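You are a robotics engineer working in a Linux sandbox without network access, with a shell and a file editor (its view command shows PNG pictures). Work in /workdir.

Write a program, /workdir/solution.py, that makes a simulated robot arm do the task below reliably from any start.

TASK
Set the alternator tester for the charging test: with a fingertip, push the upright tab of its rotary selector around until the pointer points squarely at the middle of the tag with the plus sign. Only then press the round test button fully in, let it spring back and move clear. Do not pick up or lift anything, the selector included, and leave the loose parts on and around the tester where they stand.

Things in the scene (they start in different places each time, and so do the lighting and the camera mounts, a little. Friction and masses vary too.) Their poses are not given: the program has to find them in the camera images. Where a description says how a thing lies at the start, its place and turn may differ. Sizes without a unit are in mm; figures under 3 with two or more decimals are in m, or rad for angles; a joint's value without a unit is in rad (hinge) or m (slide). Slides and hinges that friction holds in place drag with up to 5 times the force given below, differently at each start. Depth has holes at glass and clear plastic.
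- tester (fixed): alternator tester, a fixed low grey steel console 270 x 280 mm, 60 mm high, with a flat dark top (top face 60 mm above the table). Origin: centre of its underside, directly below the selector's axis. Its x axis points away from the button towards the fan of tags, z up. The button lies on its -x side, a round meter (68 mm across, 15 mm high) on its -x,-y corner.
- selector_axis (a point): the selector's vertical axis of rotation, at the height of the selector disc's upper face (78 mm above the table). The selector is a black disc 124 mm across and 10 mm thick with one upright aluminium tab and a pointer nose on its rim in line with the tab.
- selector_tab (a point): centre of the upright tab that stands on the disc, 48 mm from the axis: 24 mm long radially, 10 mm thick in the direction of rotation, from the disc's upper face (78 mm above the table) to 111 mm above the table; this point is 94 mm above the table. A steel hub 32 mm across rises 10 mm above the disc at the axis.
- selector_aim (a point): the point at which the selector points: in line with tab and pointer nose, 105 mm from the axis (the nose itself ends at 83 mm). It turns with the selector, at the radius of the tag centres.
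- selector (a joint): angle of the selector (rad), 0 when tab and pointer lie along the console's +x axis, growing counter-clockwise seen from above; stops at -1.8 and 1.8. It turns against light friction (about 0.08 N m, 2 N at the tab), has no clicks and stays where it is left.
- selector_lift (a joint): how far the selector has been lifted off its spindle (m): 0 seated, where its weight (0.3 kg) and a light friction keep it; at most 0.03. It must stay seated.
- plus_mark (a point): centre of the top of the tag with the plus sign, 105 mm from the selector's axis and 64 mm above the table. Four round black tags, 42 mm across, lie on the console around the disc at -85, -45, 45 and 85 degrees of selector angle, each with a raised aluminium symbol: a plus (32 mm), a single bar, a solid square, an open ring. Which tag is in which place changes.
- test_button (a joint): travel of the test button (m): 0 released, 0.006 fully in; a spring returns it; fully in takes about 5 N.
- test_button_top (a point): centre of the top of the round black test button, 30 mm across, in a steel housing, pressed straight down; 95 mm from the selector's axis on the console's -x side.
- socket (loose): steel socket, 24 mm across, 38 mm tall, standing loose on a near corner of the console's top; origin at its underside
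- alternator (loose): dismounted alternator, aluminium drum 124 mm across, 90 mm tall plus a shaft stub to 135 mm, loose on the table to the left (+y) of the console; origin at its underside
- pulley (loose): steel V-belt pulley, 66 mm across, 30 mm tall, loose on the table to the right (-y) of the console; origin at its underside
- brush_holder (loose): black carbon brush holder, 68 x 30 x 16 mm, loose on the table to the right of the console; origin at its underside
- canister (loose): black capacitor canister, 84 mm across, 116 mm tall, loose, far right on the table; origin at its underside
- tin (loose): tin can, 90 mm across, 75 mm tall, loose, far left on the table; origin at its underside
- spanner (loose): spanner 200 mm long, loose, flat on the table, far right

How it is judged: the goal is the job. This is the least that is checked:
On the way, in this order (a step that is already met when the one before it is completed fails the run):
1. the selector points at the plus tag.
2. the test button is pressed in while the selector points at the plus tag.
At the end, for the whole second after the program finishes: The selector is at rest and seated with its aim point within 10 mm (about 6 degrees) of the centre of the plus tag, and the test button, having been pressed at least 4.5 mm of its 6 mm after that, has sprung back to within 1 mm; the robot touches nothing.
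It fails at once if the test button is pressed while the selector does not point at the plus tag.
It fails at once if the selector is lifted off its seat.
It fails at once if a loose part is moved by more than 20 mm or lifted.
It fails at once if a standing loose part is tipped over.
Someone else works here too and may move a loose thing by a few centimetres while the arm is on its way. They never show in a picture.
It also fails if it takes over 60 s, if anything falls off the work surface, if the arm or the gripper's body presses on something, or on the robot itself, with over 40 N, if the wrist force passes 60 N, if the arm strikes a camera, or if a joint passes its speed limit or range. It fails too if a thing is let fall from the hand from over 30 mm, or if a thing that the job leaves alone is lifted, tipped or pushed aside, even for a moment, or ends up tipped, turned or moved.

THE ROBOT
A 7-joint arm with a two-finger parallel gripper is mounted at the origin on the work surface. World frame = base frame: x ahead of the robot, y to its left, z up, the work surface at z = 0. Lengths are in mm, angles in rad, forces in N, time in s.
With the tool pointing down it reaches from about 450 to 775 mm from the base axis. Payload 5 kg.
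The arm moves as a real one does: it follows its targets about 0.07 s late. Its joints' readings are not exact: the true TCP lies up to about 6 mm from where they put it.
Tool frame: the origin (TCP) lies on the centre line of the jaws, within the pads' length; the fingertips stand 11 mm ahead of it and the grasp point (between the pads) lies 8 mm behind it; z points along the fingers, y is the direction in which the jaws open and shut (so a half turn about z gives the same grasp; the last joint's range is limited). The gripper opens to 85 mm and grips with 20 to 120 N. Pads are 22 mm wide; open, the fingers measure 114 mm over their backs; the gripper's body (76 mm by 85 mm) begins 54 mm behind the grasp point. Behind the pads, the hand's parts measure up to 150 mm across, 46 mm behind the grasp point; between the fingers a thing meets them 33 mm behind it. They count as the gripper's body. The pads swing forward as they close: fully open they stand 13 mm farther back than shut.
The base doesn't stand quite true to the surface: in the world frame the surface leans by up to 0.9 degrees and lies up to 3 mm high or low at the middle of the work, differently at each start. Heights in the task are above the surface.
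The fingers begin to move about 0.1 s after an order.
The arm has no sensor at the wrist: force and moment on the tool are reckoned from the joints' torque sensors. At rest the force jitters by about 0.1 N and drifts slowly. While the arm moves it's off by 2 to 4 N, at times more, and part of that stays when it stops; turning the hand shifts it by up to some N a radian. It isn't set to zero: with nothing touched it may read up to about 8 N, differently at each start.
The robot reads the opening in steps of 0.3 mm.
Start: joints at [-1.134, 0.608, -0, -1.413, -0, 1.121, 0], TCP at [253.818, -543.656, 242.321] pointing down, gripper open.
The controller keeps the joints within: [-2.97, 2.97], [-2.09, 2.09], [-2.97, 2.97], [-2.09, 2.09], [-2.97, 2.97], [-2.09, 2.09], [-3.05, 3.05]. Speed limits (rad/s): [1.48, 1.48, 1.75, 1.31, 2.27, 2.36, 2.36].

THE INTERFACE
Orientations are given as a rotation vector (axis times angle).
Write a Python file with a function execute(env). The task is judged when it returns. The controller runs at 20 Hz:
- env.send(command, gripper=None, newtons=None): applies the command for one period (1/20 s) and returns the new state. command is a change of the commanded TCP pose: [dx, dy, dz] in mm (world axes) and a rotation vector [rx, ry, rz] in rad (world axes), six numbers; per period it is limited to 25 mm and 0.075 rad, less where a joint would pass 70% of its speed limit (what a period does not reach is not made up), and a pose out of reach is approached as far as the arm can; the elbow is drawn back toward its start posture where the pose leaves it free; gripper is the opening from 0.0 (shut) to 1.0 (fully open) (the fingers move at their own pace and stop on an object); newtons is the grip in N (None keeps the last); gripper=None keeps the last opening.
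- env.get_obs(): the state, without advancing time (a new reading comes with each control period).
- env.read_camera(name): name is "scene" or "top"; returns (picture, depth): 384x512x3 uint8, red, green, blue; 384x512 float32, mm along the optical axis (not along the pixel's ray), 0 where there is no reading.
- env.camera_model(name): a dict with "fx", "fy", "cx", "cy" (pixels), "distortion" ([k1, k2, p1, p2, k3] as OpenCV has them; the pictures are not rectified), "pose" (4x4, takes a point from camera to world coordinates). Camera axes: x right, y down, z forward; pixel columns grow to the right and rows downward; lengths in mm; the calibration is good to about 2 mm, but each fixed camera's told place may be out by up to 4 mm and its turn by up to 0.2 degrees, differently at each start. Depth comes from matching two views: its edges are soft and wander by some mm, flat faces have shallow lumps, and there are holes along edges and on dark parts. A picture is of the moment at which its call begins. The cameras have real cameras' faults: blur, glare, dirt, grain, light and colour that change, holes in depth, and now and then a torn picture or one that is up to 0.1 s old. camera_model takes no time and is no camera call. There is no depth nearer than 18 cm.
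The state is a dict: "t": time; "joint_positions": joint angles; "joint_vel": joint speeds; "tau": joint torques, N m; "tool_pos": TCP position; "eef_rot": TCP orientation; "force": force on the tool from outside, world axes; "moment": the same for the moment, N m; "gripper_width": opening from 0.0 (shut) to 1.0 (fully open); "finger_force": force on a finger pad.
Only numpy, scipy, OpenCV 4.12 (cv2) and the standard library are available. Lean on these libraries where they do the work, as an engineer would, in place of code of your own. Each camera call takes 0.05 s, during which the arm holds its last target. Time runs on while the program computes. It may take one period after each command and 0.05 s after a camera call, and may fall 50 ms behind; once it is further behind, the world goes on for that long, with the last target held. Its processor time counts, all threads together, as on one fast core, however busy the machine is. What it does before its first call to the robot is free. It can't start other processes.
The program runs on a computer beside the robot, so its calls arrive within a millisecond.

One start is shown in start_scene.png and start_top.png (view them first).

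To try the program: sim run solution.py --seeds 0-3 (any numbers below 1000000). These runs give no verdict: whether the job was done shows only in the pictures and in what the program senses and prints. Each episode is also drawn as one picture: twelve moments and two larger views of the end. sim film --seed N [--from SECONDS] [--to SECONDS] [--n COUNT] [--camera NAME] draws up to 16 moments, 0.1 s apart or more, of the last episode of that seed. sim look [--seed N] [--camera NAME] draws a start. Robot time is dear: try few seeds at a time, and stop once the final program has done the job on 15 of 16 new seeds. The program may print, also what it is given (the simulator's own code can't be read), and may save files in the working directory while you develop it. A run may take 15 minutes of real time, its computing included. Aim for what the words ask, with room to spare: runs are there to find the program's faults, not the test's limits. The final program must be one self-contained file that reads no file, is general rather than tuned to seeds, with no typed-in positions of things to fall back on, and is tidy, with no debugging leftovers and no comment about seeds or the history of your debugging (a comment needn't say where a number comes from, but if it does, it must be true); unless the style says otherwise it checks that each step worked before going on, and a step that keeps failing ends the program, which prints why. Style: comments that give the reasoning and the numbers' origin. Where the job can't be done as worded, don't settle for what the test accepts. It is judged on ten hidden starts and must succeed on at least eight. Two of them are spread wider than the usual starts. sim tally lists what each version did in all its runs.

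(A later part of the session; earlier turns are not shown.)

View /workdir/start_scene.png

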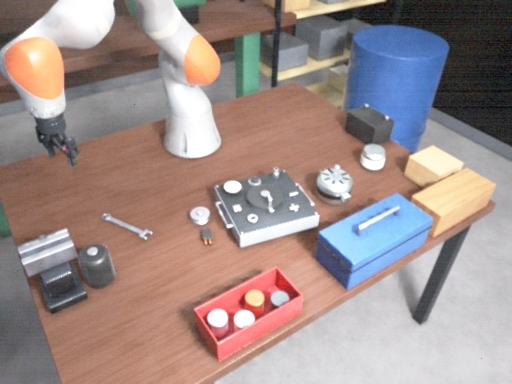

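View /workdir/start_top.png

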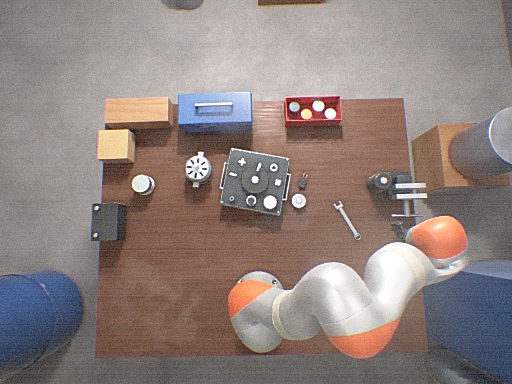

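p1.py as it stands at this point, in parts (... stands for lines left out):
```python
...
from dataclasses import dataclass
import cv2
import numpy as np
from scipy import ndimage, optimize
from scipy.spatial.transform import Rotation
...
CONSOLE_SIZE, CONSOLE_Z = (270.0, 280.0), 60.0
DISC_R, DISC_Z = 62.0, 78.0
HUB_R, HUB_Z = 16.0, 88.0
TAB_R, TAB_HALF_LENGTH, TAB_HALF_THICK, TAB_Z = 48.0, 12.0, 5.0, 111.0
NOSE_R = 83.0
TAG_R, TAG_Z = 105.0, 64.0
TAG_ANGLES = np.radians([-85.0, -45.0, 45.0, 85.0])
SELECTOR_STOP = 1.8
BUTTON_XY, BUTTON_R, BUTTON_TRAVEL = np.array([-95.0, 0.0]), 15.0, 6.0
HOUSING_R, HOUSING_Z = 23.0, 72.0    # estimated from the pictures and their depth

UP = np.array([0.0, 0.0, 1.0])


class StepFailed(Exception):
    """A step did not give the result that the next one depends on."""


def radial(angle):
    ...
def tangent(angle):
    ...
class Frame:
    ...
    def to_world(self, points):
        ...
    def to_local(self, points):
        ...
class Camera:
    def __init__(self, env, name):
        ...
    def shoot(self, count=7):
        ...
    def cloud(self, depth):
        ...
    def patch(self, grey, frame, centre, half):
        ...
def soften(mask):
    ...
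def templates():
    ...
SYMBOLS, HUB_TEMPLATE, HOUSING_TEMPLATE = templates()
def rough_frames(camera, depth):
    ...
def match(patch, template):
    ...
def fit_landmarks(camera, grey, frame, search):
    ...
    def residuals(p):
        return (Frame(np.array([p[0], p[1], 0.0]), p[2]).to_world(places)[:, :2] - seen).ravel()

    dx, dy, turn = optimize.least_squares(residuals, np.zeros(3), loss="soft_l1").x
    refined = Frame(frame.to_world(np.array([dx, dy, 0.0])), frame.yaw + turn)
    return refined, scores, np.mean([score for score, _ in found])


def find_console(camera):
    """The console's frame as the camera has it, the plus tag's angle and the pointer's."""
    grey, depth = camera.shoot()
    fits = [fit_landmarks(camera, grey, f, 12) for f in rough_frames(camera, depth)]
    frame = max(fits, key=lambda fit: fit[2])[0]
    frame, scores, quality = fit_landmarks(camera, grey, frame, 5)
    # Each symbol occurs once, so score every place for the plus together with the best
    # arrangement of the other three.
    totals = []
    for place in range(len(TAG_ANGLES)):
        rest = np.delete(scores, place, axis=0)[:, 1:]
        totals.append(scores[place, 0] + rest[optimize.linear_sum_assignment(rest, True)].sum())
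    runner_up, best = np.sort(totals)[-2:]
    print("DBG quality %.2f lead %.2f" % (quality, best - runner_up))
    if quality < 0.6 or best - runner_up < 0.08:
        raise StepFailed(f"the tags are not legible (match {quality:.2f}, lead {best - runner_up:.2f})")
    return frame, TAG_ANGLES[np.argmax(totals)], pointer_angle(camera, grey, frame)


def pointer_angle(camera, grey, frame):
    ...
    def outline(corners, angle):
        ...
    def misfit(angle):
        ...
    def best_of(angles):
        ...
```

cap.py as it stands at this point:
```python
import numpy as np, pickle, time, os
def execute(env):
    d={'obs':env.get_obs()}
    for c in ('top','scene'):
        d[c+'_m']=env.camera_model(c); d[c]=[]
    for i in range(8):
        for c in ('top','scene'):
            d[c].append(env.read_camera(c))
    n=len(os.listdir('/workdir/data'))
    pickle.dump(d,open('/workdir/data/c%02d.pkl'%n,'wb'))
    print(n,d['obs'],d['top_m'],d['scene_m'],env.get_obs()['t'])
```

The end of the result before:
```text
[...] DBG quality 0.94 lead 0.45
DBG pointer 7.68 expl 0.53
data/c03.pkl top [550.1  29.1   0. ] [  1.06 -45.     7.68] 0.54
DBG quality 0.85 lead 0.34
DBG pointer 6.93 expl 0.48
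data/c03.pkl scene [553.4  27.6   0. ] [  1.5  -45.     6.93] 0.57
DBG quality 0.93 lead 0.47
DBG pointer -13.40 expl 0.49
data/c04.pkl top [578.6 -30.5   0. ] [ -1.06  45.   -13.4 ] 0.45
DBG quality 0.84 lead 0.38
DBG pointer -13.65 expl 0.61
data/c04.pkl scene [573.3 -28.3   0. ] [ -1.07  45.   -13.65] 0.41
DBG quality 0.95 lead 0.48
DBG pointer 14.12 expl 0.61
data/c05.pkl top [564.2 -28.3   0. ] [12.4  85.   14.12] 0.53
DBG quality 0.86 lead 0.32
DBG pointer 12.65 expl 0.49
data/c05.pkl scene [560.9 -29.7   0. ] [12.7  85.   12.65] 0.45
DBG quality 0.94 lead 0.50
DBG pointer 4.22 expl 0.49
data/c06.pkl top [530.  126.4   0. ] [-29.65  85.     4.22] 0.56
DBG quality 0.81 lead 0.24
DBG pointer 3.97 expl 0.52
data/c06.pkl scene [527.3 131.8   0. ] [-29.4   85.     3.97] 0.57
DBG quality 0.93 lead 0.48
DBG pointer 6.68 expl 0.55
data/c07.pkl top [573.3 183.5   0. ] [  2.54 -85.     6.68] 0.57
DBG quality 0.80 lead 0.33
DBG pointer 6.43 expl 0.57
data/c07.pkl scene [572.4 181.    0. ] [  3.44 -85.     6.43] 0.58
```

```bash
cd /workdir; python3 - <<'E'
s=open('p1.py').read()
s=s.replace('''def find_console(camera):
    """The console's frame as the camera has it, the plus tag's angle and the pointer's."""''','''def find_console(camera):
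    """The console's frame as this camera has it, the plus tag's angle and the pointer's."""''')
s+='''

def agreed(cameras, measure, consistent):
    """Readings by camera. One camera may be blinded, but two must not contradict each other."""
    for attempt in range(3):
        readings, trouble = {}, []
        for camera in cameras:
            try:
                readings[camera] = measure(camera)
            except StepFailed as error:
                trouble.append(f"{camera.name} camera: {error}")
        if len(readings) == 2 and not consistent(*readings.values()):
            trouble.append("the two cameras disagree")
        elif len(readings) == len(cameras) or (readings and attempt > 0):
            return readings
    raise StepFailed("; ".join(trouble))


def survey(cameras):
    """Each camera's own console frame, the plus tag's angle and the pointer's."""
    def consistent(a, b):
        return (np.linalg.norm(a[0].origin - b[0].origin) < 30
                and a[1] == b[1] and abs(a[2] - b[2]) < CAMERAS_AGREE)

    readings = agreed(cameras, find_console, consistent)
    frames, targets, pointers = zip(*readings.values())
    return dict(zip(readings, frames)), targets[0], np.mean(pointers)


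def read_pointer(frames):
    """The selector's angle. Each camera keeps its own frame, so its mounting error cancels."""
    readings = agreed(list(frames), lambda c: pointer_angle(c, c.shoot(5)[0], frames[c]),
                      lambda a, b: abs(a - b) < CAMERAS_AGREE)
    return np.mean(list(readings.values()))


def mean_frame(frames):
    heading = np.mean([radial(f.yaw) for f in frames], axis=0)
    return Frame(np.mean([f.origin for f in frames], axis=0), np.arctan2(heading[1], heading[0]))


# ---------------------------------------------------------------------------- moving

class Arm:
    """Moves the tip of the shut fingers, hand pointing down, `yaw` being the tool's x axis."""

    def __init__(self, env):
        self.env, self.obs = env, env.get_obs()
        self.position = np.array(self.obs["tool_pos"], float)
        self.rotation = Rotation.from_rotvec(self.obs["eef_rot"])
        self.tip = self.sensed_tip()
        x_axis = self.rotation.apply([1.0, 0.0, 0.0])
        self.yaw = np.arctan2(x_axis[1], x_axis[0])

    def sensed_tip(self):
        return self.obs["tool_pos"] + Rotation.from_rotvec(self.obs["eef_rot"]).apply(TIP_AHEAD * UP)

    def step(self, tip, yaw):
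        """One control period towards the given pose."""
        # Close to the base the elbow cannot fold enough; leaning the hand keeps the wrist out.
        lean = np.arcsin(max(0.0, WRIST_MIN_R - np.hypot(*tip[:2])) / WRIST_TO_TIP)
        rotation = (Rotation.from_rotvec(lean * tangent(np.arctan2(tip[1], tip[0])))
                    * Rotation.from_euler("xz", [np.pi, yaw]))
        position = tip - rotation.apply(TIP_AHEAD * UP)
        command = [*(position - self.position), *(rotation * self.rotation.inv()).as_rotvec()]
        self.obs = self.env.send(command, gripper=0.0, newtons=GRIP)
        self.position, self.rotation, self.tip, self.yaw = position, rotation, tip, yaw

    def rest(self, seconds):
        """Hold still; returns the mean force over the last three periods."""
        forces = []
        for _ in range(round(seconds / PERIOD)):
            self.step(self.tip, self.yaw)
            forces.append(self.obs["force"])
        return np.mean(forces[-3:], axis=0)

    def follow(self, path, seconds, limit=BUMP):
        """Run along path(0..1) -> (tip, yaw), easing in and out; back off from a collision."""
        count = max(4, int(np.ceil(seconds / PERIOD)))
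        zero, trail = np.array(self.obs["force"]), [(self.tip, self.yaw)]
        for s in (1 - np.cos(np.pi * np.arange(1, count + 1) / count)) / 2:
            self.step(*path(s))
            if np.linalg.norm(self.obs["force"] - zero) > limit:
                for pose in trail[:-6:-1]:
                    self.step(*pose)
                raise StepFailed("the hand met unexpected resistance")
            trail.append((self.tip, self.yaw))

    def move(self, tip, speed, yaw=None):
        """A straight line at the given mean speed."""
        start, yaw0 = self.tip, self.yaw
        turn = 0.0 if yaw is None else yaw - yaw0
        seconds = max(np.linalg.norm(tip - start) / speed, abs(turn) / TURN_RATE)
        self.follow(lambda s: (start + s * (tip - start), yaw0 + s * turn), seconds)

    def rise(self, z):
        self.move(np.append(self.tip[:2], z), LIFT_SPEED)

    def swing(self, tip, yaw):
        """An arc about the base, which unlike a long straight line stays within reach."""
        start, goal = (np.array([np.hypot(*p[:2]), np.arctan2(p[1], p[0]), p[2], a])
                       for p, a in ((self.tip, self.yaw), (tip, yaw)))
        dr, bearing, dz, turn = goal - start

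        def path(s):
            r, angle, z, a = start + s * (goal - start)
            return r * radial(angle) + z * UP, a

        # The last joint makes up the difference between the hand's turn and the base's.
        self.follow(path, max(np.hypot(dr, dz) / TRAVEL_SPEED, abs(bearing) / SWING_RATE,
                              max(abs(turn), abs(turn - bearing)) / TURN_RATE, 0.5), limit=2 * BUMP)
        self.rest(0.25)
        # Commands are increments, and what a period did not reach is lost: make that good.
        lost = self.tip - self.sensed_tip()
        print("DBG swing", lost.round(2), (self.rotation*Rotation.from_rotvec(self.obs["eef_rot"]).inv()).as_rotvec().round(4))
        twist = (self.rotation * Rotation.from_rotvec(self.obs["eef_rot"]).inv()).magnitude()
        if np.linalg.norm(lost) > 10 or twist > 0.07:
            raise StepFailed("the arm cannot reach the pose")
        if np.linalg.norm(lost) > 1 or twist > 0.01:
            self.position = np.array(self.obs["tool_pos"], float)
            self.rotation = Rotation.from_rotvec(self.obs["eef_rot"])
            self.rest(0.3)

    def touch(self, direction, reach, force=TOUCH_FORCE, speed=TOUCH_SPEED):
        """Creep until something pushes back; returns the tip's place, and stays in contact."""
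        zero = self.rest(0.2)
        start = self.tip
        for travelled in np.arange(1, reach / (speed * PERIOD)) * speed * PERIOD:
            self.step(start + travelled * direction, self.yaw)
            if (zero - self.obs["force"]) @ direction > force:
                return self.sensed_tip()
        raise StepFailed("nothing was felt where the console should be")


def handy_yaw(yaw, place):
    """Of the equivalent half turns, the one that leaves the last joint nearest mid-range."""
    bearing = np.arctan2(place[1], place[0])
    return bearing + (yaw - bearing + np.pi / 2) % np.pi - np.pi / 2


# ---------------------------------------------------------------------------- the job

def feel_axis(arm, frame, pointer, yaw):
    """Touch the hub's top and three sides (not the tab's); returns the frame in arm coordinates."""
    ahead, left = radial(frame.yaw + pointer), tangent(frame.yaw + pointer)
    # A little behind the axis, so that even 12 mm of error keep the fingers off the tab.
    above = frame.origin - 4 * ahead
    arm.swing(above + HOVER_Z * UP, yaw)
    arm.move(above + (HUB_Z + 13) * UP, LIFT_SPEED)
    table_z = arm.touch(-UP, 28)[2] - HUB_Z
    centre = np.append(frame.origin[:2], table_z)
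    over, beside = (HUB_Z + 6) * UP, (DISC_Z + 4) * UP
    arm.move(np.append(arm.tip[:2], table_z) + over, NEAR_SPEED)

    def side(outward, finger_half, doubt):
        """Distance from `centre` to the axis along `outward`, as felt from that side."""
        start = centre + (HUB_R + finger_half + doubt) * outward
        arm.move(start + over, NEAR_SPEED)
        arm.move(start + beside, NEAR_SPEED)
        contact = arm.touch(-outward, 2 * doubt + 4)
        # Let go before rising, or friction could carry the selector up.
        clear = arm.tip + 4 * outward
        arm.move(clear, NEAR_SPEED)
        arm.move(clear + over - beside, NEAR_SPEED)
        return (contact - centre) @ outward - HUB_R - finger_half

    centre = centre + side(left, PAD_HALF_WIDTH, 14) * left
    centre = centre - side(-ahead, PAD_THICKNESS, 14) * ahead
    mismatch = side(-left, PAD_HALF_WIDTH, 5)
    centre = centre - mismatch / 2 * left
    print("DBG felt", (centre-frame.origin).round(2), "mismatch %.2f" % mismatch)
    if abs(mismatch) > 3:
        raise StepFailed(f"what was felt is {mismatch:+.0f} mm off the hub's width")
    return Frame(centre, frame.yaw)


def push_tab(arm, frame, pointer, goal):
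    """Push the tab from `pointer` to `goal` with the edge of the shut pads, flat on its face."""
    sense = np.sign(goal - pointer)
    first = pointer - sense * RUN_UP
    middle = frame.yaw + (first + goal) / 2
    grip_turn = handy_yaw(middle + np.pi / 2, frame.origin) - middle

    def pose(angle, z=PUSH_Z):
        local = (TAB_R * radial(angle) + z * UP
                 - sense * (TAB_HALF_THICK + PAD_HALF_WIDTH) * tangent(angle))
        return frame.to_world(local), frame.yaw + angle + grip_turn

    arm.swing(*pose(first, HOVER_Z))
    arm.move(pose(first)[0], NEAR_SPEED)
    arm.follow(lambda s: pose(first + s * (goal - first)), max(1.0, abs(goal - first) / PUSH_RATE))
    arm.rest(0.3)
    # Let go before rising, or friction could carry the selector up.
    arm.follow(lambda s: pose(goal - s * sense * RUN_UP / 2), 0.4)
    arm.rise(frame.origin[2] + HOVER_Z)


def stand_aside(arm, frame):
    """Swing out of both cameras' view of the console."""
    arm.rise(CLEAR_Z)
    bearing = np.arctan2(frame.origin[1], frame.origin[0]) - ASIDE
    arm.swing(np.hypot(*arm.tip[:2]) * radial(bearing) + CLEAR_Z * UP, arm.yaw - ASIDE)


def set_selector(arm, frame, views, pointer, target):
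    for _ in range(3):
        push_tab(arm, frame, pointer, target)
        stand_aside(arm, frame)
        pointer = read_pointer(views)
        print(f"pointer {np.degrees(pointer - target):+.1f} degrees from the plus tag")
        if abs(pointer - target) < AIM_TOLERANCE:
            return
    raise StepFailed("the pointer would not come to rest on the plus tag")


def press_button(arm, frame):
    place = frame.to_world(np.append(BUTTON_XY, 0.0))
    arm.swing(place + CLEAR_Z * UP, handy_yaw(frame.yaw + np.pi / 2, place))
    arm.move(place + 94 * UP, LIFT_SPEED)
    bottom = arm.touch(-UP, 26, force=12, speed=6)
    print("DBG bottom", bottom[2]-place[2])
    arm.rest(0.4)
    arm.move(arm.tip+12*UP, 5)
    arm.rise(CLEAR_Z)


def execute(env):
    arm = Arm(env)
    try:
        views, target, pointer = survey([Camera(env, "top"), Camera(env, "scene")])
        print(f"plus tag at {np.degrees(target):+.0f}, pointer at {np.degrees(pointer):+.0f} degrees")
        frame = mean_frame(views.values())
        yaw = handy_yaw(frame.yaw + (pointer + target) / 2 + np.pi / 2, frame.origin) + (pointer - target) / 2
        arm.swing(frame.origin + CLEAR_Z * UP, yaw)
        frame = feel_axis(arm, frame, pointer, yaw)
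        arm.rise(frame.origin[2] + HOVER_Z)
        set_selector(arm, frame, views, pointer, target)
        press_button(arm, frame)
    except StepFailed as error:
        print(f"stopped: {error}")
'''
s=s.replace('''UP = np.array([0.0, 0.0, 1.0])
''','''# The hand and its motion.
PERIOD = 0.05
TIP_AHEAD, PAD_HALF_WIDTH = 11.0, 11.0
PAD_THICKNESS = 7.5
GRIP = 40.0
WRIST_MIN_R, WRIST_TO_TIP = 430.0, 300.0
CLEAR_Z, HOVER_Z, PUSH_Z = 220.0, 128.0, 97.0
TRAVEL_SPEED, LIFT_SPEED, NEAR_SPEED, TOUCH_SPEED = 200.0, 120.0, 50.0, 8.0
SWING_RATE, TURN_RATE, PUSH_RATE = 0.5, 0.85, 0.45
TOUCH_FORCE, BUMP = 6.0, 15.0
RUN_UP = np.radians(12)
ASIDE = np.radians(42)
AIM_TOLERANCE, CAMERAS_AGREE = np.radians(2), np.radians(5)

UP = np.array([0.0, 0.0, 1.0])
''')
open('solution.py','w').write(s)
E
cat > mk.sh <<'E'
cat solution.py > dev.py; cat >> dev.py <<'F'

_ex=execute
def execute(env):
    import pickle,os,sys
    log=[];pics=[]
    class W:
        def __getattr__(s,n): return getattr(env,n)
        def send(s,c,**k):
            o=env.send(c,**k);f=sys._getframe(2);log.append((o,np.array(c),f.f_code.co_name,f.f_back.f_code.co_name));return o
        def read_camera(s,n):
            r=env.read_camera(n);pics.append((n,r));return r
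    try: _ex(W())
    finally:
        n=len([f for f in os.listdir('/workdir/data') if f[0]=='r']);print('log',n)
        pickle.dump((log,pics,{c:env.camera_model(c) for c in('top','scene')}),open('/workdir/data/r%03d.pkl'%n,'wb'))
F
E
cat > pl.py <<'E'
import pickle,sys,numpy as np
log=pickle.load(open('data/r%03d.pkl'%int(sys.argv[1]),'rb'))[0]
a,b=float(sys.argv[2]),float(sys.argv[3]);k=int(sys.argv[4]) if len(sys.argv)>4 else 1
cmd=log[0][0]['tool_pos']+np.cumsum([l[1][:3] for l in log],0)
np.set_printoptions(suppress=True,precision=2,floatmode='fixed')
for i,(o,c,f,g) in enumerate(log):
    if a<=o['t']<=b and i%k==0: print('%.2f'%o['t'],f,g,o['tool_pos'],cmd[i]-o['tool_pos'],o['force'])
E
sh mk.sh; sim run dev.py --seeds 1; ls pics
```

```text
seed 1: ran (47.24 s, 0.84 s of it while the program computed)
  peaks (forces smoothed over 0.04 s; joint_speed as a share of its limit): {'wrist_N': 8.92, 'joint_speed': 0.53}
  printed:
    DBG quality 0.92 lead 0.50
    DBG pointer -12.15 expl 0.44
    DBG quality 0.85 lead 0.40
    DBG pointer -12.90 expl 0.42
    plus tag at +45, pointer at -13 degrees
    DBG swing [ 0.   -0.01 -0.  ] [ 0.  0. -0.]
    DBG swing [0.02 0.   0.03] [ 0.     -0.0001 -0.    ]
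    DBG felt [-2.39  3.08 -2.49] mismatch -1.38
    DBG swing [ 0.01 -0.    0.  ] [-0. -0.  0.]
    DBG swing [0.01 0.01 0.  ] [0. 0. 0.]
    DBG pointer 42.13 expl 0.41
    DBG pointer 37.45 expl 0.70
    pointer -5.2 degrees from the plus tag
    DBG swing [ 0. -0.  0.] [ 0. -0. -0.]
    DBG swing [0.01 0.01 0.  ] [-0.  0.  0.]
    DBG pointer 42.38 expl 0.42
    DBG pointer 37.45 expl 0.70
    pointer -5.1 degrees from the plus tag
    DBG swing [ 0.01 -0.02  0.01] [-0. -0. -0.]
    DBG swing [0.01 0.01 0.  ] [-0. -0.  0.]
    DBG pointer 42.38 expl 0.40
    DBG pointer 37.45 expl 0.70
    pointer -5.1 degrees from the plus tag
    stopped: the pointer would not come to rest on the plus tag
    log 0
seed 1 drawn, picture: /workdir/pics/film_9_1.png
1 run
a.png
d.png
film_9_1.png
o0.png
o1.png
```

View /workdir/pics/film_9_1.png

```bash
cd /workdir; python3 pl.py 0 5 26 2; cat > vp.py <<'E'
import pickle,sys
exec(open('solution.py').read())
rows=[]
for n in sys.argv[1:]:
    log,pics,ms=pickle.load(open('data/r%03d.pkl'%int(n),'rb'))
    class Env:
        def camera_model(s,n): return ms[n]
        def read_camera(s,n): return s.q.pop(0)
    r=[]
    for c in ms:
        e=Env();e.q=[p for k,p in pics if k==c];last=e.q[-5:];cam=Camera(e,c);fr,t,p=find_console(cam)
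        e.q=last;g=cam.shoot(5)[0];a=pointer_angle(cam,g,fr)
        im=cv2.cvtColor(cv2.resize(np.clip(cam.patch(g,fr,78*UP,130),0,255).astype('u1'),None,fx=3,fy=3),8)
        for an,col in((a,(0,0,255)),(t,(0,255,0))):
            cv2.line(im,tuple((391+3*88*radial(an)[:2]).astype(int)),tuple((391+3*130*radial(an)[:2]).astype(int)),col,1)
            cv2.line(im,(391,391),tuple((391+3*30*radial(an)[:2]).astype(int)),col,1)
        r.append(im[::-1])
    rows.append(np.vstack(r))
cv2.imwrite('pics/p.png',np.hstack(rows))
E
python3 vp.py 0
```

View /workdir/pics/p.png

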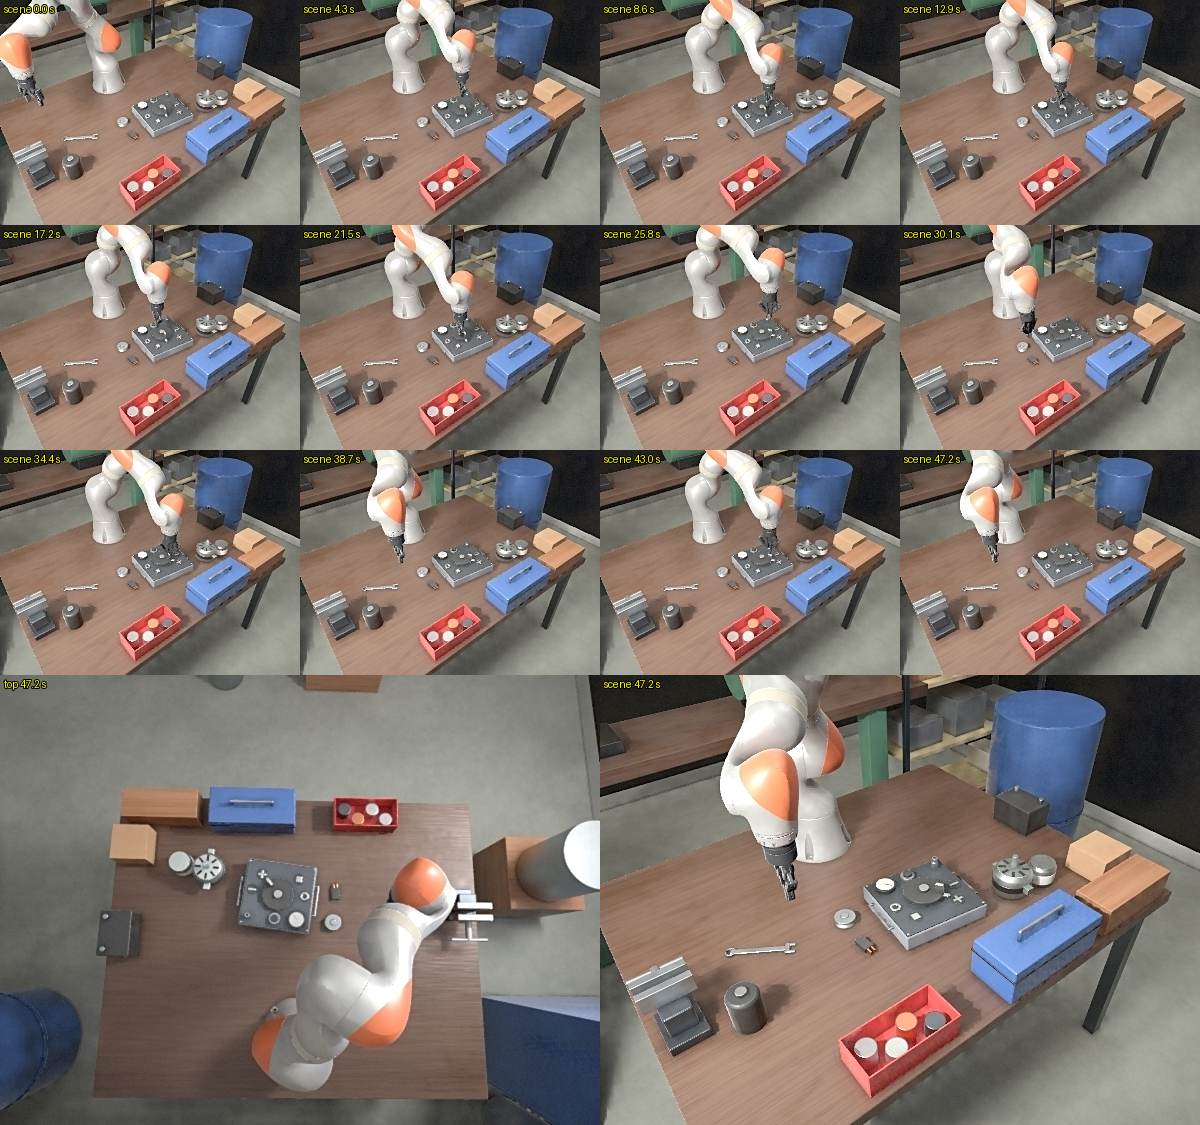

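```text
5.08 rest touch [520.93  72.96 111.89] [0.23 0.07 0.11] [-2.12 -3.75 -0.17]
5.18 touch feel_axis [521.05  72.98 111.93] [ 0.10  0.05 -0.33] [-2.07 -3.64  0.58]
5.28 touch feel_axis [521.07  72.98 111.30] [ 0.09  0.05 -0.50] [-1.97 -3.24  0.04]
5.38 touch feel_axis [521.06  72.98 110.50] [ 0.10  0.05 -0.50] [-2.05 -3.25  0.59]
5.48 touch feel_axis [521.06  72.98 109.70] [ 0.10  0.05 -0.50] [-2.24 -3.40  0.61]
5.58 touch feel_axis [521.06  72.98 108.90] [ 0.10  0.05 -0.50] [-2.37 -3.52  0.79]
5.68 touch feel_axis [521.06  72.98 108.10] [ 0.10  0.05 -0.50] [-2.73 -3.30  0.73]
5.78 touch feel_axis [521.06  72.98 107.30] [ 0.10  0.05 -0.50] [-2.59 -3.80  0.87]
5.88 touch feel_axis [521.06  72.98 106.50] [ 0.10  0.05 -0.50] [-2.98 -3.55  0.72]
5.98 touch feel_axis [521.06  72.98 105.70] [ 0.10  0.05 -0.50] [-3.76 -3.49  0.86]
6.08 touch feel_axis [521.06  72.98 104.90] [ 0.10  0.05 -0.50] [-3.02 -3.45  1.18]
6.18 touch feel_axis [521.05  72.98 104.10] [ 0.10  0.05 -0.50] [-3.63 -3.40  0.63]
6.28 touch feel_axis [521.06  72.98 103.30] [ 0.10  0.05 -0.50] [-4.23 -2.90  0.23]
6.38 touch feel_axis [521.06  72.98 102.50] [ 0.10  0.05 -0.50] [-4.49 -3.04  0.46]
6.48 touch feel_axis [521.06  72.98 101.70] [ 0.10  0.05 -0.50] [-3.82 -2.87  0.15]
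6.58 touch feel_axis [521.06  72.98 100.90] [ 0.10  0.05 -0.50] [-3.49 -2.63  0.29]
6.68 touch feel_axis [521.05  72.98 100.10] [ 0.10  0.05 -0.50] [-3.39 -2.42  0.43]
6.78 touch feel_axis [521.06  72.98  99.30] [ 0.10  0.05 -0.50] [-3.20 -2.55  0.64]
6.88 touch feel_axis [521.06  72.98  98.50] [ 0.10  0.05 -0.50] [-2.92 -1.93  0.37]
6.98 touch feel_axis [521.06  72.98  97.70] [ 0.10  0.05 -0.50] [-2.30 -2.00  0.57]
7.08 touch feel_axis [521.06  72.98  96.90] [ 0.10  0.05 -0.50] [-2.18 -2.61  0.53]
7.18 follow move [521.06  72.97  96.42] [0.09 0.06 0.54] [-4.67 -3.06  9.94]
7.28 follow move [520.97  72.97  98.72] [0.18 0.06 2.83] [-2.90 -2.78 -0.37]
7.38 follow move [521.14  73.02 102.10] [0.16 0.33 0.41] [-2.92 -3.58  1.27]
7.48 follow move [521.62  74.06 102.54] [ 0.83  1.76 -0.04] [-3.79 -3.41  0.38]
7.58 follow move [523.13  77.35 102.52] [ 1.48  3.10 -0.01] [-3.58 -3.52  0.58]
7.68 follow move [525.56  82.60 102.52] [ 1.90  4.00 -0.01] [-1.96 -3.77  0.34]
7.78 follow move [528.56  89.07 102.51] [ 2.08  4.36 -0.00] [-1.47 -3.54  1.19]
7.88 follow move [531.72  95.89 102.51] [ 1.99  4.14 -0.00] [-1.32 -3.61  0.02]
7.98 follow move [534.61 102.14 102.51] [1.64 3.37 0.00] [-0.36 -4.23  0.89]
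8.08 follow move [536.84 106.98 102.50] [1.09 2.14 0.01] [-1.18 -3.01  0.95]
8.18 follow move [538.11 109.74 102.50] [0.41 0.64 0.01] [-0.57 -2.77  1.17]
8.28 follow move [538.52 110.38 101.40] [ 0.00  0.00 -3.04] [-1.62 -3.12  2.71]
8.38 follow move [538.52 110.36  95.70] [ 0.00  0.02 -4.04] [-1.73 -2.98  1.18]
8.48 rest touch [538.31 110.31  90.98] [ 0.22  0.07 -0.47] [-2.23 -2.63 -0.48]
8.58 rest touch [538.36 110.32  90.45] [0.16 0.06 0.06] [-2.48 -2.64  0.64]
8.68 touch side [538.41 110.24  90.50] [-0.02 -0.24  0.01] [-2.44 -2.45  0.80]
8.78 touch side [538.19 109.68  90.50] [-0.07 -0.42  0.01] [-2.49 -1.98  0.55]
8.88 touch side [537.93 108.92  90.51] [-0.07 -0.42  0.00] [-2.79 -2.23  1.03]
8.98 touch side [537.66 108.16  90.51] [-0.07 -0.42  0.00] [-2.94 -1.87  0.46]
9.08 touch side [537.40 107.40  90.51] [-0.07 -0.42 -0.00] [-2.31 -2.42  0.35]
9.18 touch side [537.13 106.65  90.51] [-0.07 -0.42  0.00] [-2.22 -2.71  0.61]
9.28 touch side [536.86 105.90  90.51] [-0.07 -0.42  0.00] [-2.57 -2.00  0.42]
9.38 touch side [536.60 105.14  90.51] [-0.07 -0.42  0.00] [-2.85 -2.10  0.48]
9.48 touch side [536.34 104.39  90.51] [-0.07 -0.42  0.00] [-2.27 -2.40  0.35]
9.58 touch side [536.07 103.63  90.51] [-0.07 -0.42  0.00] [-2.54 -1.92  0.57]
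9.68 touch side [535.81 102.88  90.51] [-0.07 -0.42  0.00] [-2.06 -1.94  0.81]
9.78 touch side [535.54 102.12  90.51] [-0.07 -0.42  0.00] [-2.69 -2.00  1.05]
9.88 touch side [535.28 101.37  90.51] [-0.07 -0.42  0.00] [-3.06 -2.02  0.73]
9.98 touch side [535.01 100.62  90.51] [-0.07 -0.42  0.00] [-3.27 -2.19  0.24]
10.08 touch side [534.74  99.86  90.51] [-0.07 -0.42  0.00] [-2.71 -2.41  0.65]
10.18 touch side [534.48  99.11  90.51] [-0.07 -0.42  0.00] [-2.29 -2.26  0.72]
10.28 touch side [534.35  98.63  90.56] [-0.21 -0.70 -0.05] [-0.71  3.03  0.48]
10.38 follow move [534.28  98.35  90.63] [-0.07 -0.24 -0.12] [0.28 6.57 0.42]
10.48 follow move [534.54  99.36  90.56] [ 0.61  1.41 -0.05] [-1.99 -2.80  1.10]
10.58 follow move [535.13 101.07  90.64] [0.21 0.26 1.01] [-1.77 -1.74 -0.55]
10.68 follow move [535.10 101.28  94.00] [0.24 0.05 4.36] [-2.12 -2.79 -1.30]
10.78 follow move [535.27 101.28 100.33] [0.07 0.04 2.18] [-1.03 -2.99  1.08]
10.88 follow move [535.09 101.17 102.52] [-0.86 -0.23 -0.01] [ 0.35 -2.63  0.07]
10.98 follow move [533.04 100.51 102.52] [-2.03 -0.69 -0.01] [-0.13 -2.20 -0.38]
11.08 follow move [529.13  99.14 102.50] [-3.13 -1.08  0.01] [-0.01 -1.54 -0.44]
11.18 follow move [523.59  97.21 102.50] [-3.91 -1.36  0.01] [-0.23 -2.18 -0.54]
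11.28 follow move [516.98  94.89 102.50] [-4.30 -1.49  0.01] [-1.19 -4.34 -1.32]
11.38 follow move [509.94  92.43 102.51] [-4.26 -1.47  0.00] [-0.06 -2.47 -0.49]
11.48 follow move [503.16  90.05 102.51] [-3.79 -1.30 -0.00] [-0.54 -3.79 -0.32]
11.58 follow move [497.29  88.00 102.51] [-2.94 -1.00 -0.00] [-0.24 -2.87 -0.94]
11.68 follow move [492.93  86.47 102.51] [-1.80 -0.60 -0.01] [-1.57 -3.95 -1.58]
11.78 follow move [490.50  85.62 102.52] [-0.48 -0.14 -0.01] [-1.77 -3.57 -2.24]
11.88 follow move [490.03  85.44 101.41] [-0.01  0.04 -3.04] [-1.27 -3.70 -0.69]
11.98 follow move [490.02  85.44  95.70] [ 0.00  0.04 -4.04] [-1.47 -4.04 -1.29]
12.08 rest touch [489.81  85.42  91.00] [ 0.21  0.07 -0.49] [-1.43 -4.46 -1.52]
12.18 rest touch [489.86  85.42  90.46] [0.16 0.06 0.05] [-1.34 -4.37 -0.59]
12.28 touch side [489.94  85.41  90.49] [ 0.46 -0.06  0.02] [-1.69 -4.13 -0.33]
12.38 touch side [490.58  85.20  90.51] [ 0.57 -0.12  0.00] [-1.59 -4.48 -0.50]
12.48 touch side [491.34  84.93  90.51] [ 0.57 -0.12  0.00] [-1.96 -4.15  0.24]
12.58 touch side [492.09  84.67  90.51] [ 0.57 -0.12  0.00] [-2.01 -3.58  0.45]
12.68 touch side [492.85  84.40  90.51] [ 0.57 -0.12  0.00] [-2.33 -3.35  0.98]
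12.78 touch side [493.60  84.14  90.51] [ 0.57 -0.12  0.00] [-3.07 -3.18  0.68]
12.88 touch side [494.36  83.87  90.51] [ 0.57 -0.11  0.00] [-2.55 -3.15  0.53]
12.98 touch side [495.11  83.61  90.51] [ 0.57 -0.11  0.00] [-2.16 -3.43  0.33]
13.08 touch side [495.87  83.34  90.51] [ 0.57 -0.11  0.00] [-2.41 -3.29  0.65]
13.18 touch side [496.62  83.08  90.51] [ 0.57 -0.12  0.00] [-2.77 -3.58  0.48]
13.28 touch side [497.38  82.81  90.51] [ 0.57 -0.11  0.00] [-2.43 -2.97  0.89]
13.38 touch side [498.13  82.55  90.51] [ 0.57 -0.12  0.00] [-2.32 -3.20  0.94]
13.48 touch side [498.89  82.28  90.51] [ 0.57 -0.11  0.00] [-2.11 -2.88  1.11]
13.58 touch side [499.64  82.01  90.51] [ 0.57 -0.11  0.00] [-2.65 -2.86  1.10]
13.68 touch side [500.05  81.85  90.45] [ 0.92 -0.21  0.06] [-7.69 -0.21  3.41]
13.78 follow move [499.85  81.99  90.43] [-0.78  0.31  0.08] [-4.64 -1.07  2.34]
13.88 follow move [498.05  82.57  90.49] [-0.86  0.39  0.02] [-2.16 -2.22 -0.27]
13.98 follow move [497.01  82.91  91.63] [0.18 0.06 3.03] [-2.09 -2.15 -1.82]
14.08 follow move [497.01  82.90  97.33] [0.18 0.06 4.03] [-1.94 -2.01  0.03]
14.18 follow move [497.23  82.84 102.02] [ 0.08 -0.21  0.49] [-1.38 -2.02  0.63]
14.28 follow move [497.58  81.78 102.56] [ 0.70 -1.74 -0.05] [-2.56 -1.13 -0.64]
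14.38 follow move [498.81  78.34 102.52] [ 1.26 -3.13 -0.01] [-3.39 -1.62 -1.02]
14.48 follow move [500.85  72.86 102.51] [ 1.61 -4.07 -0.00] [-3.64 -1.64 -1.68]
14.58 follow move [503.36  66.10 102.51] [ 1.76 -4.45 -0.00] [-2.18 -1.06 -1.19]
14.68 follow move [506.00  58.98 102.51] [ 1.68 -4.22  0.00] [-1.96 -1.03 -0.95]
14.78 follow move [508.42  52.45 102.51] [ 1.39 -3.41  0.00] [-1.90 -2.36 -0.79]
14.88 follow move [510.29  47.40 102.51] [ 0.92 -2.14  0.00] [-2.03 -1.28 -1.02]
14.98 follow move [511.36  44.51 102.50] [ 0.34 -0.57  0.00] [-2.37 -1.92 -0.54]
15.08 follow move [511.71  43.86 101.39] [-0.00  0.08 -3.03] [-2.57 -2.44  0.83]
15.18 follow move [511.70  43.89  95.69] [-0.00  0.06 -4.04] [-2.55 -2.90 -0.27]
15.28 rest touch [511.49  43.88  91.00] [ 0.21  0.06 -0.49] [-2.57 -2.29 -2.85]
15.38 rest touch [511.54  43.89  90.46] [0.16 0.06 0.05] [-2.20 -2.54 -1.59]
15.48 touch side [511.60  43.98  90.49] [0.23 0.34 0.01] [-2.38 -2.71 -1.54]
15.58 touch side [511.83  44.55  90.51] [0.27 0.53 0.00] [-2.62 -2.94 -1.99]
15.68 touch side [512.10  45.30  90.51] [0.26 0.52 0.00] [-2.81 -2.61 -2.12]
15.78 touch side [512.37  46.06  90.51] [0.26 0.52 0.00] [-3.27 -2.59 -2.46]
15.88 touch side [512.63  46.82  90.51] [0.26 0.52 0.00] [-3.64 -2.65 -2.19]
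15.98 touch side [512.90  47.57  90.51] [0.26 0.52 0.00] [-4.01 -2.74 -2.26]
16.08 touch side [513.16  48.33  90.51] [0.26 0.52 0.00] [-4.07 -3.26 -1.70]
16.18 touch side [513.43  49.08  90.51] [0.26 0.52 0.00] [-4.23 -3.27 -1.73]
16.28 touch side [513.64  49.74  90.50] [0.31 0.62 0.01] [-5.35 -6.79 -0.77]
16.38 follow move [513.73  50.01  90.48] [0.17 0.17 0.03] [ -6.67 -11.24   1.07]
16.48 follow move [513.41  48.96  90.50] [-0.45 -1.44  0.01] [-4.04 -2.88 -1.73]
16.58 follow move [512.69  47.12  90.64] [ 0.08 -0.16  1.02] [-4.18 -3.05 -1.82]
16.68 follow move [512.53  46.88  94.02] [0.23 0.09 4.34] [-4.49 -2.78 -1.33]
16.78 follow move [512.70  46.91 100.33] [0.07 0.06 2.18] [-3.58 -3.71  0.20]
16.88 follow move [512.59  46.91 104.75] [0.17 0.05 6.26] [-3.31 -3.06 -3.86]
16.98 follow move [512.47  46.90 117.37] [ 0.29  0.06 10.64] [-4.22 -3.83 -1.12]
17.08 follow move [512.84  46.92 132.10] [-0.07  0.04  4.41] [-2.05 -3.09  1.95]
17.18 follow swing [512.92  46.97 136.54] [-0.08 -0.03 -0.04] [-2.87 -1.34  0.30]
17.28 follow swing [512.88  46.88 136.57] [ 0.22  0.00 -0.06] [-2.56 -1.60 -0.08]
17.38 follow swing [513.16  46.81 136.52] [ 0.37 -0.02 -0.01] [-2.00 -1.70 -1.32]
17.48 follow swing [513.64  46.70 136.51] [ 0.48 -0.04  0.00] [-1.74 -1.72 -0.64]
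17.58 follow swing [514.29  46.55 136.51] [ 0.58 -0.07  0.00] [-1.61 -1.80 -0.77]
17.68 follow swing [515.10  46.36 136.51] [ 0.67 -0.09  0.00] [-2.18 -1.88 -1.87]
17.78 follow swing [516.06  46.14 136.51] [ 0.77 -0.11  0.00] [-1.48  0.28 -0.51]
17.88 follow swing [517.16  45.88 136.50] [ 0.85 -0.13  0.00] [-0.84 -0.81 -0.13]
17.98 follow swing [518.40  45.59 136.50] [ 0.93 -0.15  0.01] [-3.10 -1.61 -1.00]
18.08 follow swing [519.76  45.26 136.50] [ 1.01 -0.17  0.01] [-1.93 -1.80 -1.02]
18.18 follow swing [521.24  44.91 136.50] [ 1.07 -0.19  0.01] [-0.17 -3.22 -0.06]
18.28 follow swing [522.81  44.53 136.50] [ 1.13 -0.20  0.01] [ 0.37 -2.81  0.19]
18.38 follow swing [524.48  44.13 136.50] [ 1.18 -0.22  0.01] [-0.82 -2.18  0.62]
18.48 follow swing [526.22  43.70 136.50] [ 1.22 -0.23  0.01] [-0.68 -1.92 -0.52]
18.58 follow swing [528.03  43.25 136.50] [ 1.26 -0.24  0.01] [ 0.66 -1.44 -1.95]
18.68 follow swing [529.88  42.79 136.50] [ 1.28 -0.25  0.01] [ 1.73 -1.19 -0.86]
18.78 follow swing [531.76  42.32 136.50] [ 1.29 -0.25  0.01] [ 0.58 -0.79 -1.99]
18.88 follow swing [533.66  41.84 136.50] [ 1.29 -0.25  0.01] [ 1.52 -1.84 -0.54]
18.98 follow swing [535.57  41.35 136.50] [ 1.29 -0.25  0.01] [ 2.28 -1.48  0.19]
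19.08 follow swing [537.45  40.86 136.50] [ 1.27 -0.25  0.01] [ 1.36 -1.33 -0.97]
19.18 follow swing [539.31  40.38 136.50] [ 1.25 -0.25  0.01] [0.61 0.58 0.24]
19.28 follow swing [541.13  39.90 136.50] [ 1.21 -0.24  0.01] [ 2.98  0.81 -1.31]
19.38 follow swing [542.89  39.43 136.50] [ 1.17 -0.23  0.01] [ 3.06  1.76 -1.74]
19.48 follow swing [544.57  38.98 136.50] [ 1.12 -0.22  0.01] [ 1.63  0.09 -0.97]
19.58 follow swing [546.17  38.55 136.50] [ 1.06 -0.20  0.01] [ 0.72  1.00 -1.09]
19.68 follow swing [547.67  38.14 136.50] [ 0.99 -0.18  0.01] [-1.67  1.93 -0.11]
19.78 follow swing [549.06  37.76 136.50] [ 0.91 -0.17  0.01] [-0.97  1.36 -1.22]
19.88 follow swing [550.33  37.41 136.50] [ 0.83 -0.14  0.01] [-0.63  1.06 -2.22]
19.98 follow swing [551.46  37.10 136.50] [ 0.74 -0.12  0.01] [-0.41  2.54 -0.95]
20.08 follow swing [552.45  36.82 136.50] [ 0.65 -0.10  0.01] [-1.73  2.15 -1.44]
20.18 follow swing [553.29  36.59 136.50] [ 0.56 -0.07  0.01] [-0.88  2.70 -1.20]
20.28 follow swing [553.98  36.39 136.50] [ 0.46 -0.04  0.01] [-1.32  2.81 -1.84]
20.38 follow swing [554.52  36.25 136.50] [ 0.34 -0.02  0.01] [-0.52  3.84 -2.17]
20.48 follow swing [554.87  36.14 136.50] [0.25 0.02 0.01] [-0.70  2.97 -2.50]
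20.58 follow swing [555.06  36.09 136.50] [0.14 0.05 0.01] [-0.33  2.59 -1.56]
20.68 rest swing [555.10  36.08 136.50] [0.10 0.06 0.01] [-0.40  2.20 -1.18]
20.78 rest swing [555.10  36.09 136.50] [0.10 0.05 0.00] [-0.48  1.98 -1.22]
20.88 follow move [555.11  36.09 136.45] [ 0.09  0.05 -0.40] [-0.54  2.09 -1.00]
20.98 follow move [555.17  36.10 134.96] [ 0.03  0.04 -2.35] [0.04 2.31 0.22]
21.08 follow move [555.18  36.10 130.47] [ 0.02  0.04 -3.96] [0.03 1.53 0.11]
21.18 follow move [555.15  36.10 123.79] [ 0.05  0.04 -4.65] [ 1.65  1.42 -1.18]
21.28 follow move [555.11  36.09 116.47] [ 0.09  0.05 -4.26] [ 0.20  3.50 -1.27]
21.38 follow move [555.06  36.09 110.19] [ 0.14  0.05 -2.90] [-0.47  3.02 -0.45]
21.48 follow move [555.02  36.09 106.38] [ 0.18  0.05 -0.87] [-1.15  3.59 -0.43]
21.58 follow push_tab [555.08  36.12 105.48] [0.28 0.15 0.03] [-0.19  3.66  0.28]
21.68 follow push_tab [555.41  36.36 105.49] [0.42 0.32 0.02] [-0.86  3.35  0.62]
21.78 follow push_tab [555.99  36.87 105.51] [ 0.60  0.49 -0.00] [0.12 3.89 0.09]
21.88 follow push_tab [556.87  37.65 105.51] [ 0.76  0.67 -0.00] [-0.74  4.04  0.47]
21.98 follow push_tab [557.99  38.77 105.51] [ 0.90  0.82 -0.01] [-2.25  2.94 -1.62]
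22.08 follow push_tab [559.33  40.10 105.51] [ 1.01  1.05 -0.00] [-0.95  3.14 -0.79]
22.18 follow push_tab [560.83  41.78 105.51] [ 1.09  1.24 -0.00] [-1.58  3.76 -0.61]
22.28 follow push_tab [562.45  43.76 105.51] [1.14 1.43 0.00] [-1.05  2.27  0.21]
22.38 follow push_tab [563.98  45.76 105.48] [1.27 1.90 0.03] [-2.94 -3.69  1.14]
22.48 follow push_tab [565.61  48.07 105.46] [1.27 2.33 0.05] [-3.10 -3.64  0.75]
22.58 follow push_tab [567.24  50.89 105.47] [1.16 2.50 0.04] [-3.44 -2.53  1.58]
22.68 follow push_tab [568.75  53.96 105.48] [1.01 2.63 0.03] [-2.90 -2.62  0.65]
22.78 follow push_tab [570.09  57.21 105.49] [0.83 2.73 0.02] [-0.68 -3.74  1.04]
22.88 follow push_tab [571.22  60.60 105.51] [ 0.62  2.79 -0.00] [-0.24 -2.49  1.22]
22.98 follow push_tab [572.11  64.07 105.53] [ 0.40  2.80 -0.02] [-1.17 -3.25  0.62]
23.08 follow push_tab [572.76  67.56 105.55] [ 0.18  2.76 -0.04] [-1.03 -0.61  1.54]
23.18 follow push_tab [573.16  70.99 105.57] [-0.03  2.67 -0.06] [-0.43 -2.10  0.34]
23.28 follow push_tab [573.32  74.31 105.59] [-0.22  2.54 -0.08] [ 1.19 -2.61  0.89]
23.38 follow push_tab [573.28  77.45 105.61] [-0.39  2.38 -0.10] [ 1.47 -3.44  0.20]
23.48 follow push_tab [573.07  80.36 105.63] [-0.53  2.18 -0.12] [ 1.40 -2.35  0.81]
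23.58 follow push_tab [572.73  83.00 105.65] [-0.63  1.95 -0.14] [ 2.08 -1.18  0.05]
23.68 follow push_tab [572.34  85.34 105.67] [-0.71  1.69 -0.16] [ 3.36 -1.65 -0.46]
23.78 follow push_tab [571.91  87.27 105.68] [-0.74  1.49 -0.17] [ 3.31 -1.82 -0.34]
23.88 follow push_tab [571.48  88.91 105.69] [-0.71  1.19 -0.18] [ 3.39 -2.32 -0.35]
23.98 follow push_tab [571.12  90.15 105.70] [-0.67  0.93 -0.19] [ 3.33 -1.00 -0.48]
24.08 follow push_tab [570.85  90.99 105.71] [-0.62  0.68 -0.20] [ 2.97 -2.27 -1.44]
24.18 follow push_tab [570.70  91.44 105.71] [-0.54  0.42 -0.20] [ 2.44 -1.62 -0.30]
24.28 rest push_tab [570.67  91.54 105.71] [-0.50  0.32 -0.20] [ 2.43 -1.62 -0.36]
24.38 rest push_tab [570.67  91.54 105.71] [-0.50  0.32 -0.20] [ 2.44 -1.55 -0.65]
24.48 rest push_tab [570.67  91.54 105.71] [-0.50  0.33 -0.20] [ 2.49 -1.58 -0.60]
24.58 follow push_tab [570.71  91.37 105.70] [-0.29 -0.24 -0.19] [ 2.13 -0.39 -0.83]
24.68 follow push_tab [570.79  90.37 105.61] [ 0.21 -1.03 -0.10] [-3.70  3.26 -0.69]
24.78 follow push_tab [571.10  88.58 105.51] [ 0.40 -1.04  0.00] [-4.39  3.59 -0.64]
24.88 follow push_tab [571.50  87.12 105.51] [ 0.20 -0.33  0.00] [-3.51  1.84  0.04]
24.98 follow move [571.41  86.70 107.52] [0.28 0.09 5.74] [-3.50  2.25 -3.29]
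25.08 follow move [571.40  86.70 119.00] [0.30 0.09 9.76] [-2.54  3.54 -1.66]
25.18 follow move [571.75  86.76 132.51] [-0.06  0.03  4.00] [-3.00  3.37  3.37]
25.28 follow move [571.74  86.75 137.48] [-0.04  0.04  2.63] [-3.11  4.26 -0.31]
25.38 follow move [571.47  86.71 143.59] [0.22 0.08 6.76] [-4.05  3.44 -2.50]
25.48 follow move [571.48  86.71 155.79] [0.21 0.08 9.88] [-3.69  3.78 -2.19]
25.58 follow move [571.55  86.72 172.32] [ 0.14  0.07 11.43] [-2.69  3.71 -1.75]
25.68 follow move [571.63  86.73 190.60] [ 0.06  0.06 11.23] [-2.24  3.96 -1.46]
25.78 follow move [571.69  86.74 207.85] [-0.00  0.05  9.32] [-2.80  3.53  0.35]
25.88 follow move [571.73  86.75 221.42] [-0.04  0.04  5.99] [-4.56  3.95 -0.38]
25.98 follow move [571.76  86.76 229.25] [-0.06  0.03  1.75] [-2.20  2.82  0.46]
DBG quality 0.92 lead 0.50
DBG pointer -12.15 expl 0.44
DBG pointer 42.38 expl 0.40
DBG quality 0.85 lead 0.40
DBG pointer -12.90 expl 0.42
DBG pointer 37.45 expl 0.70
```

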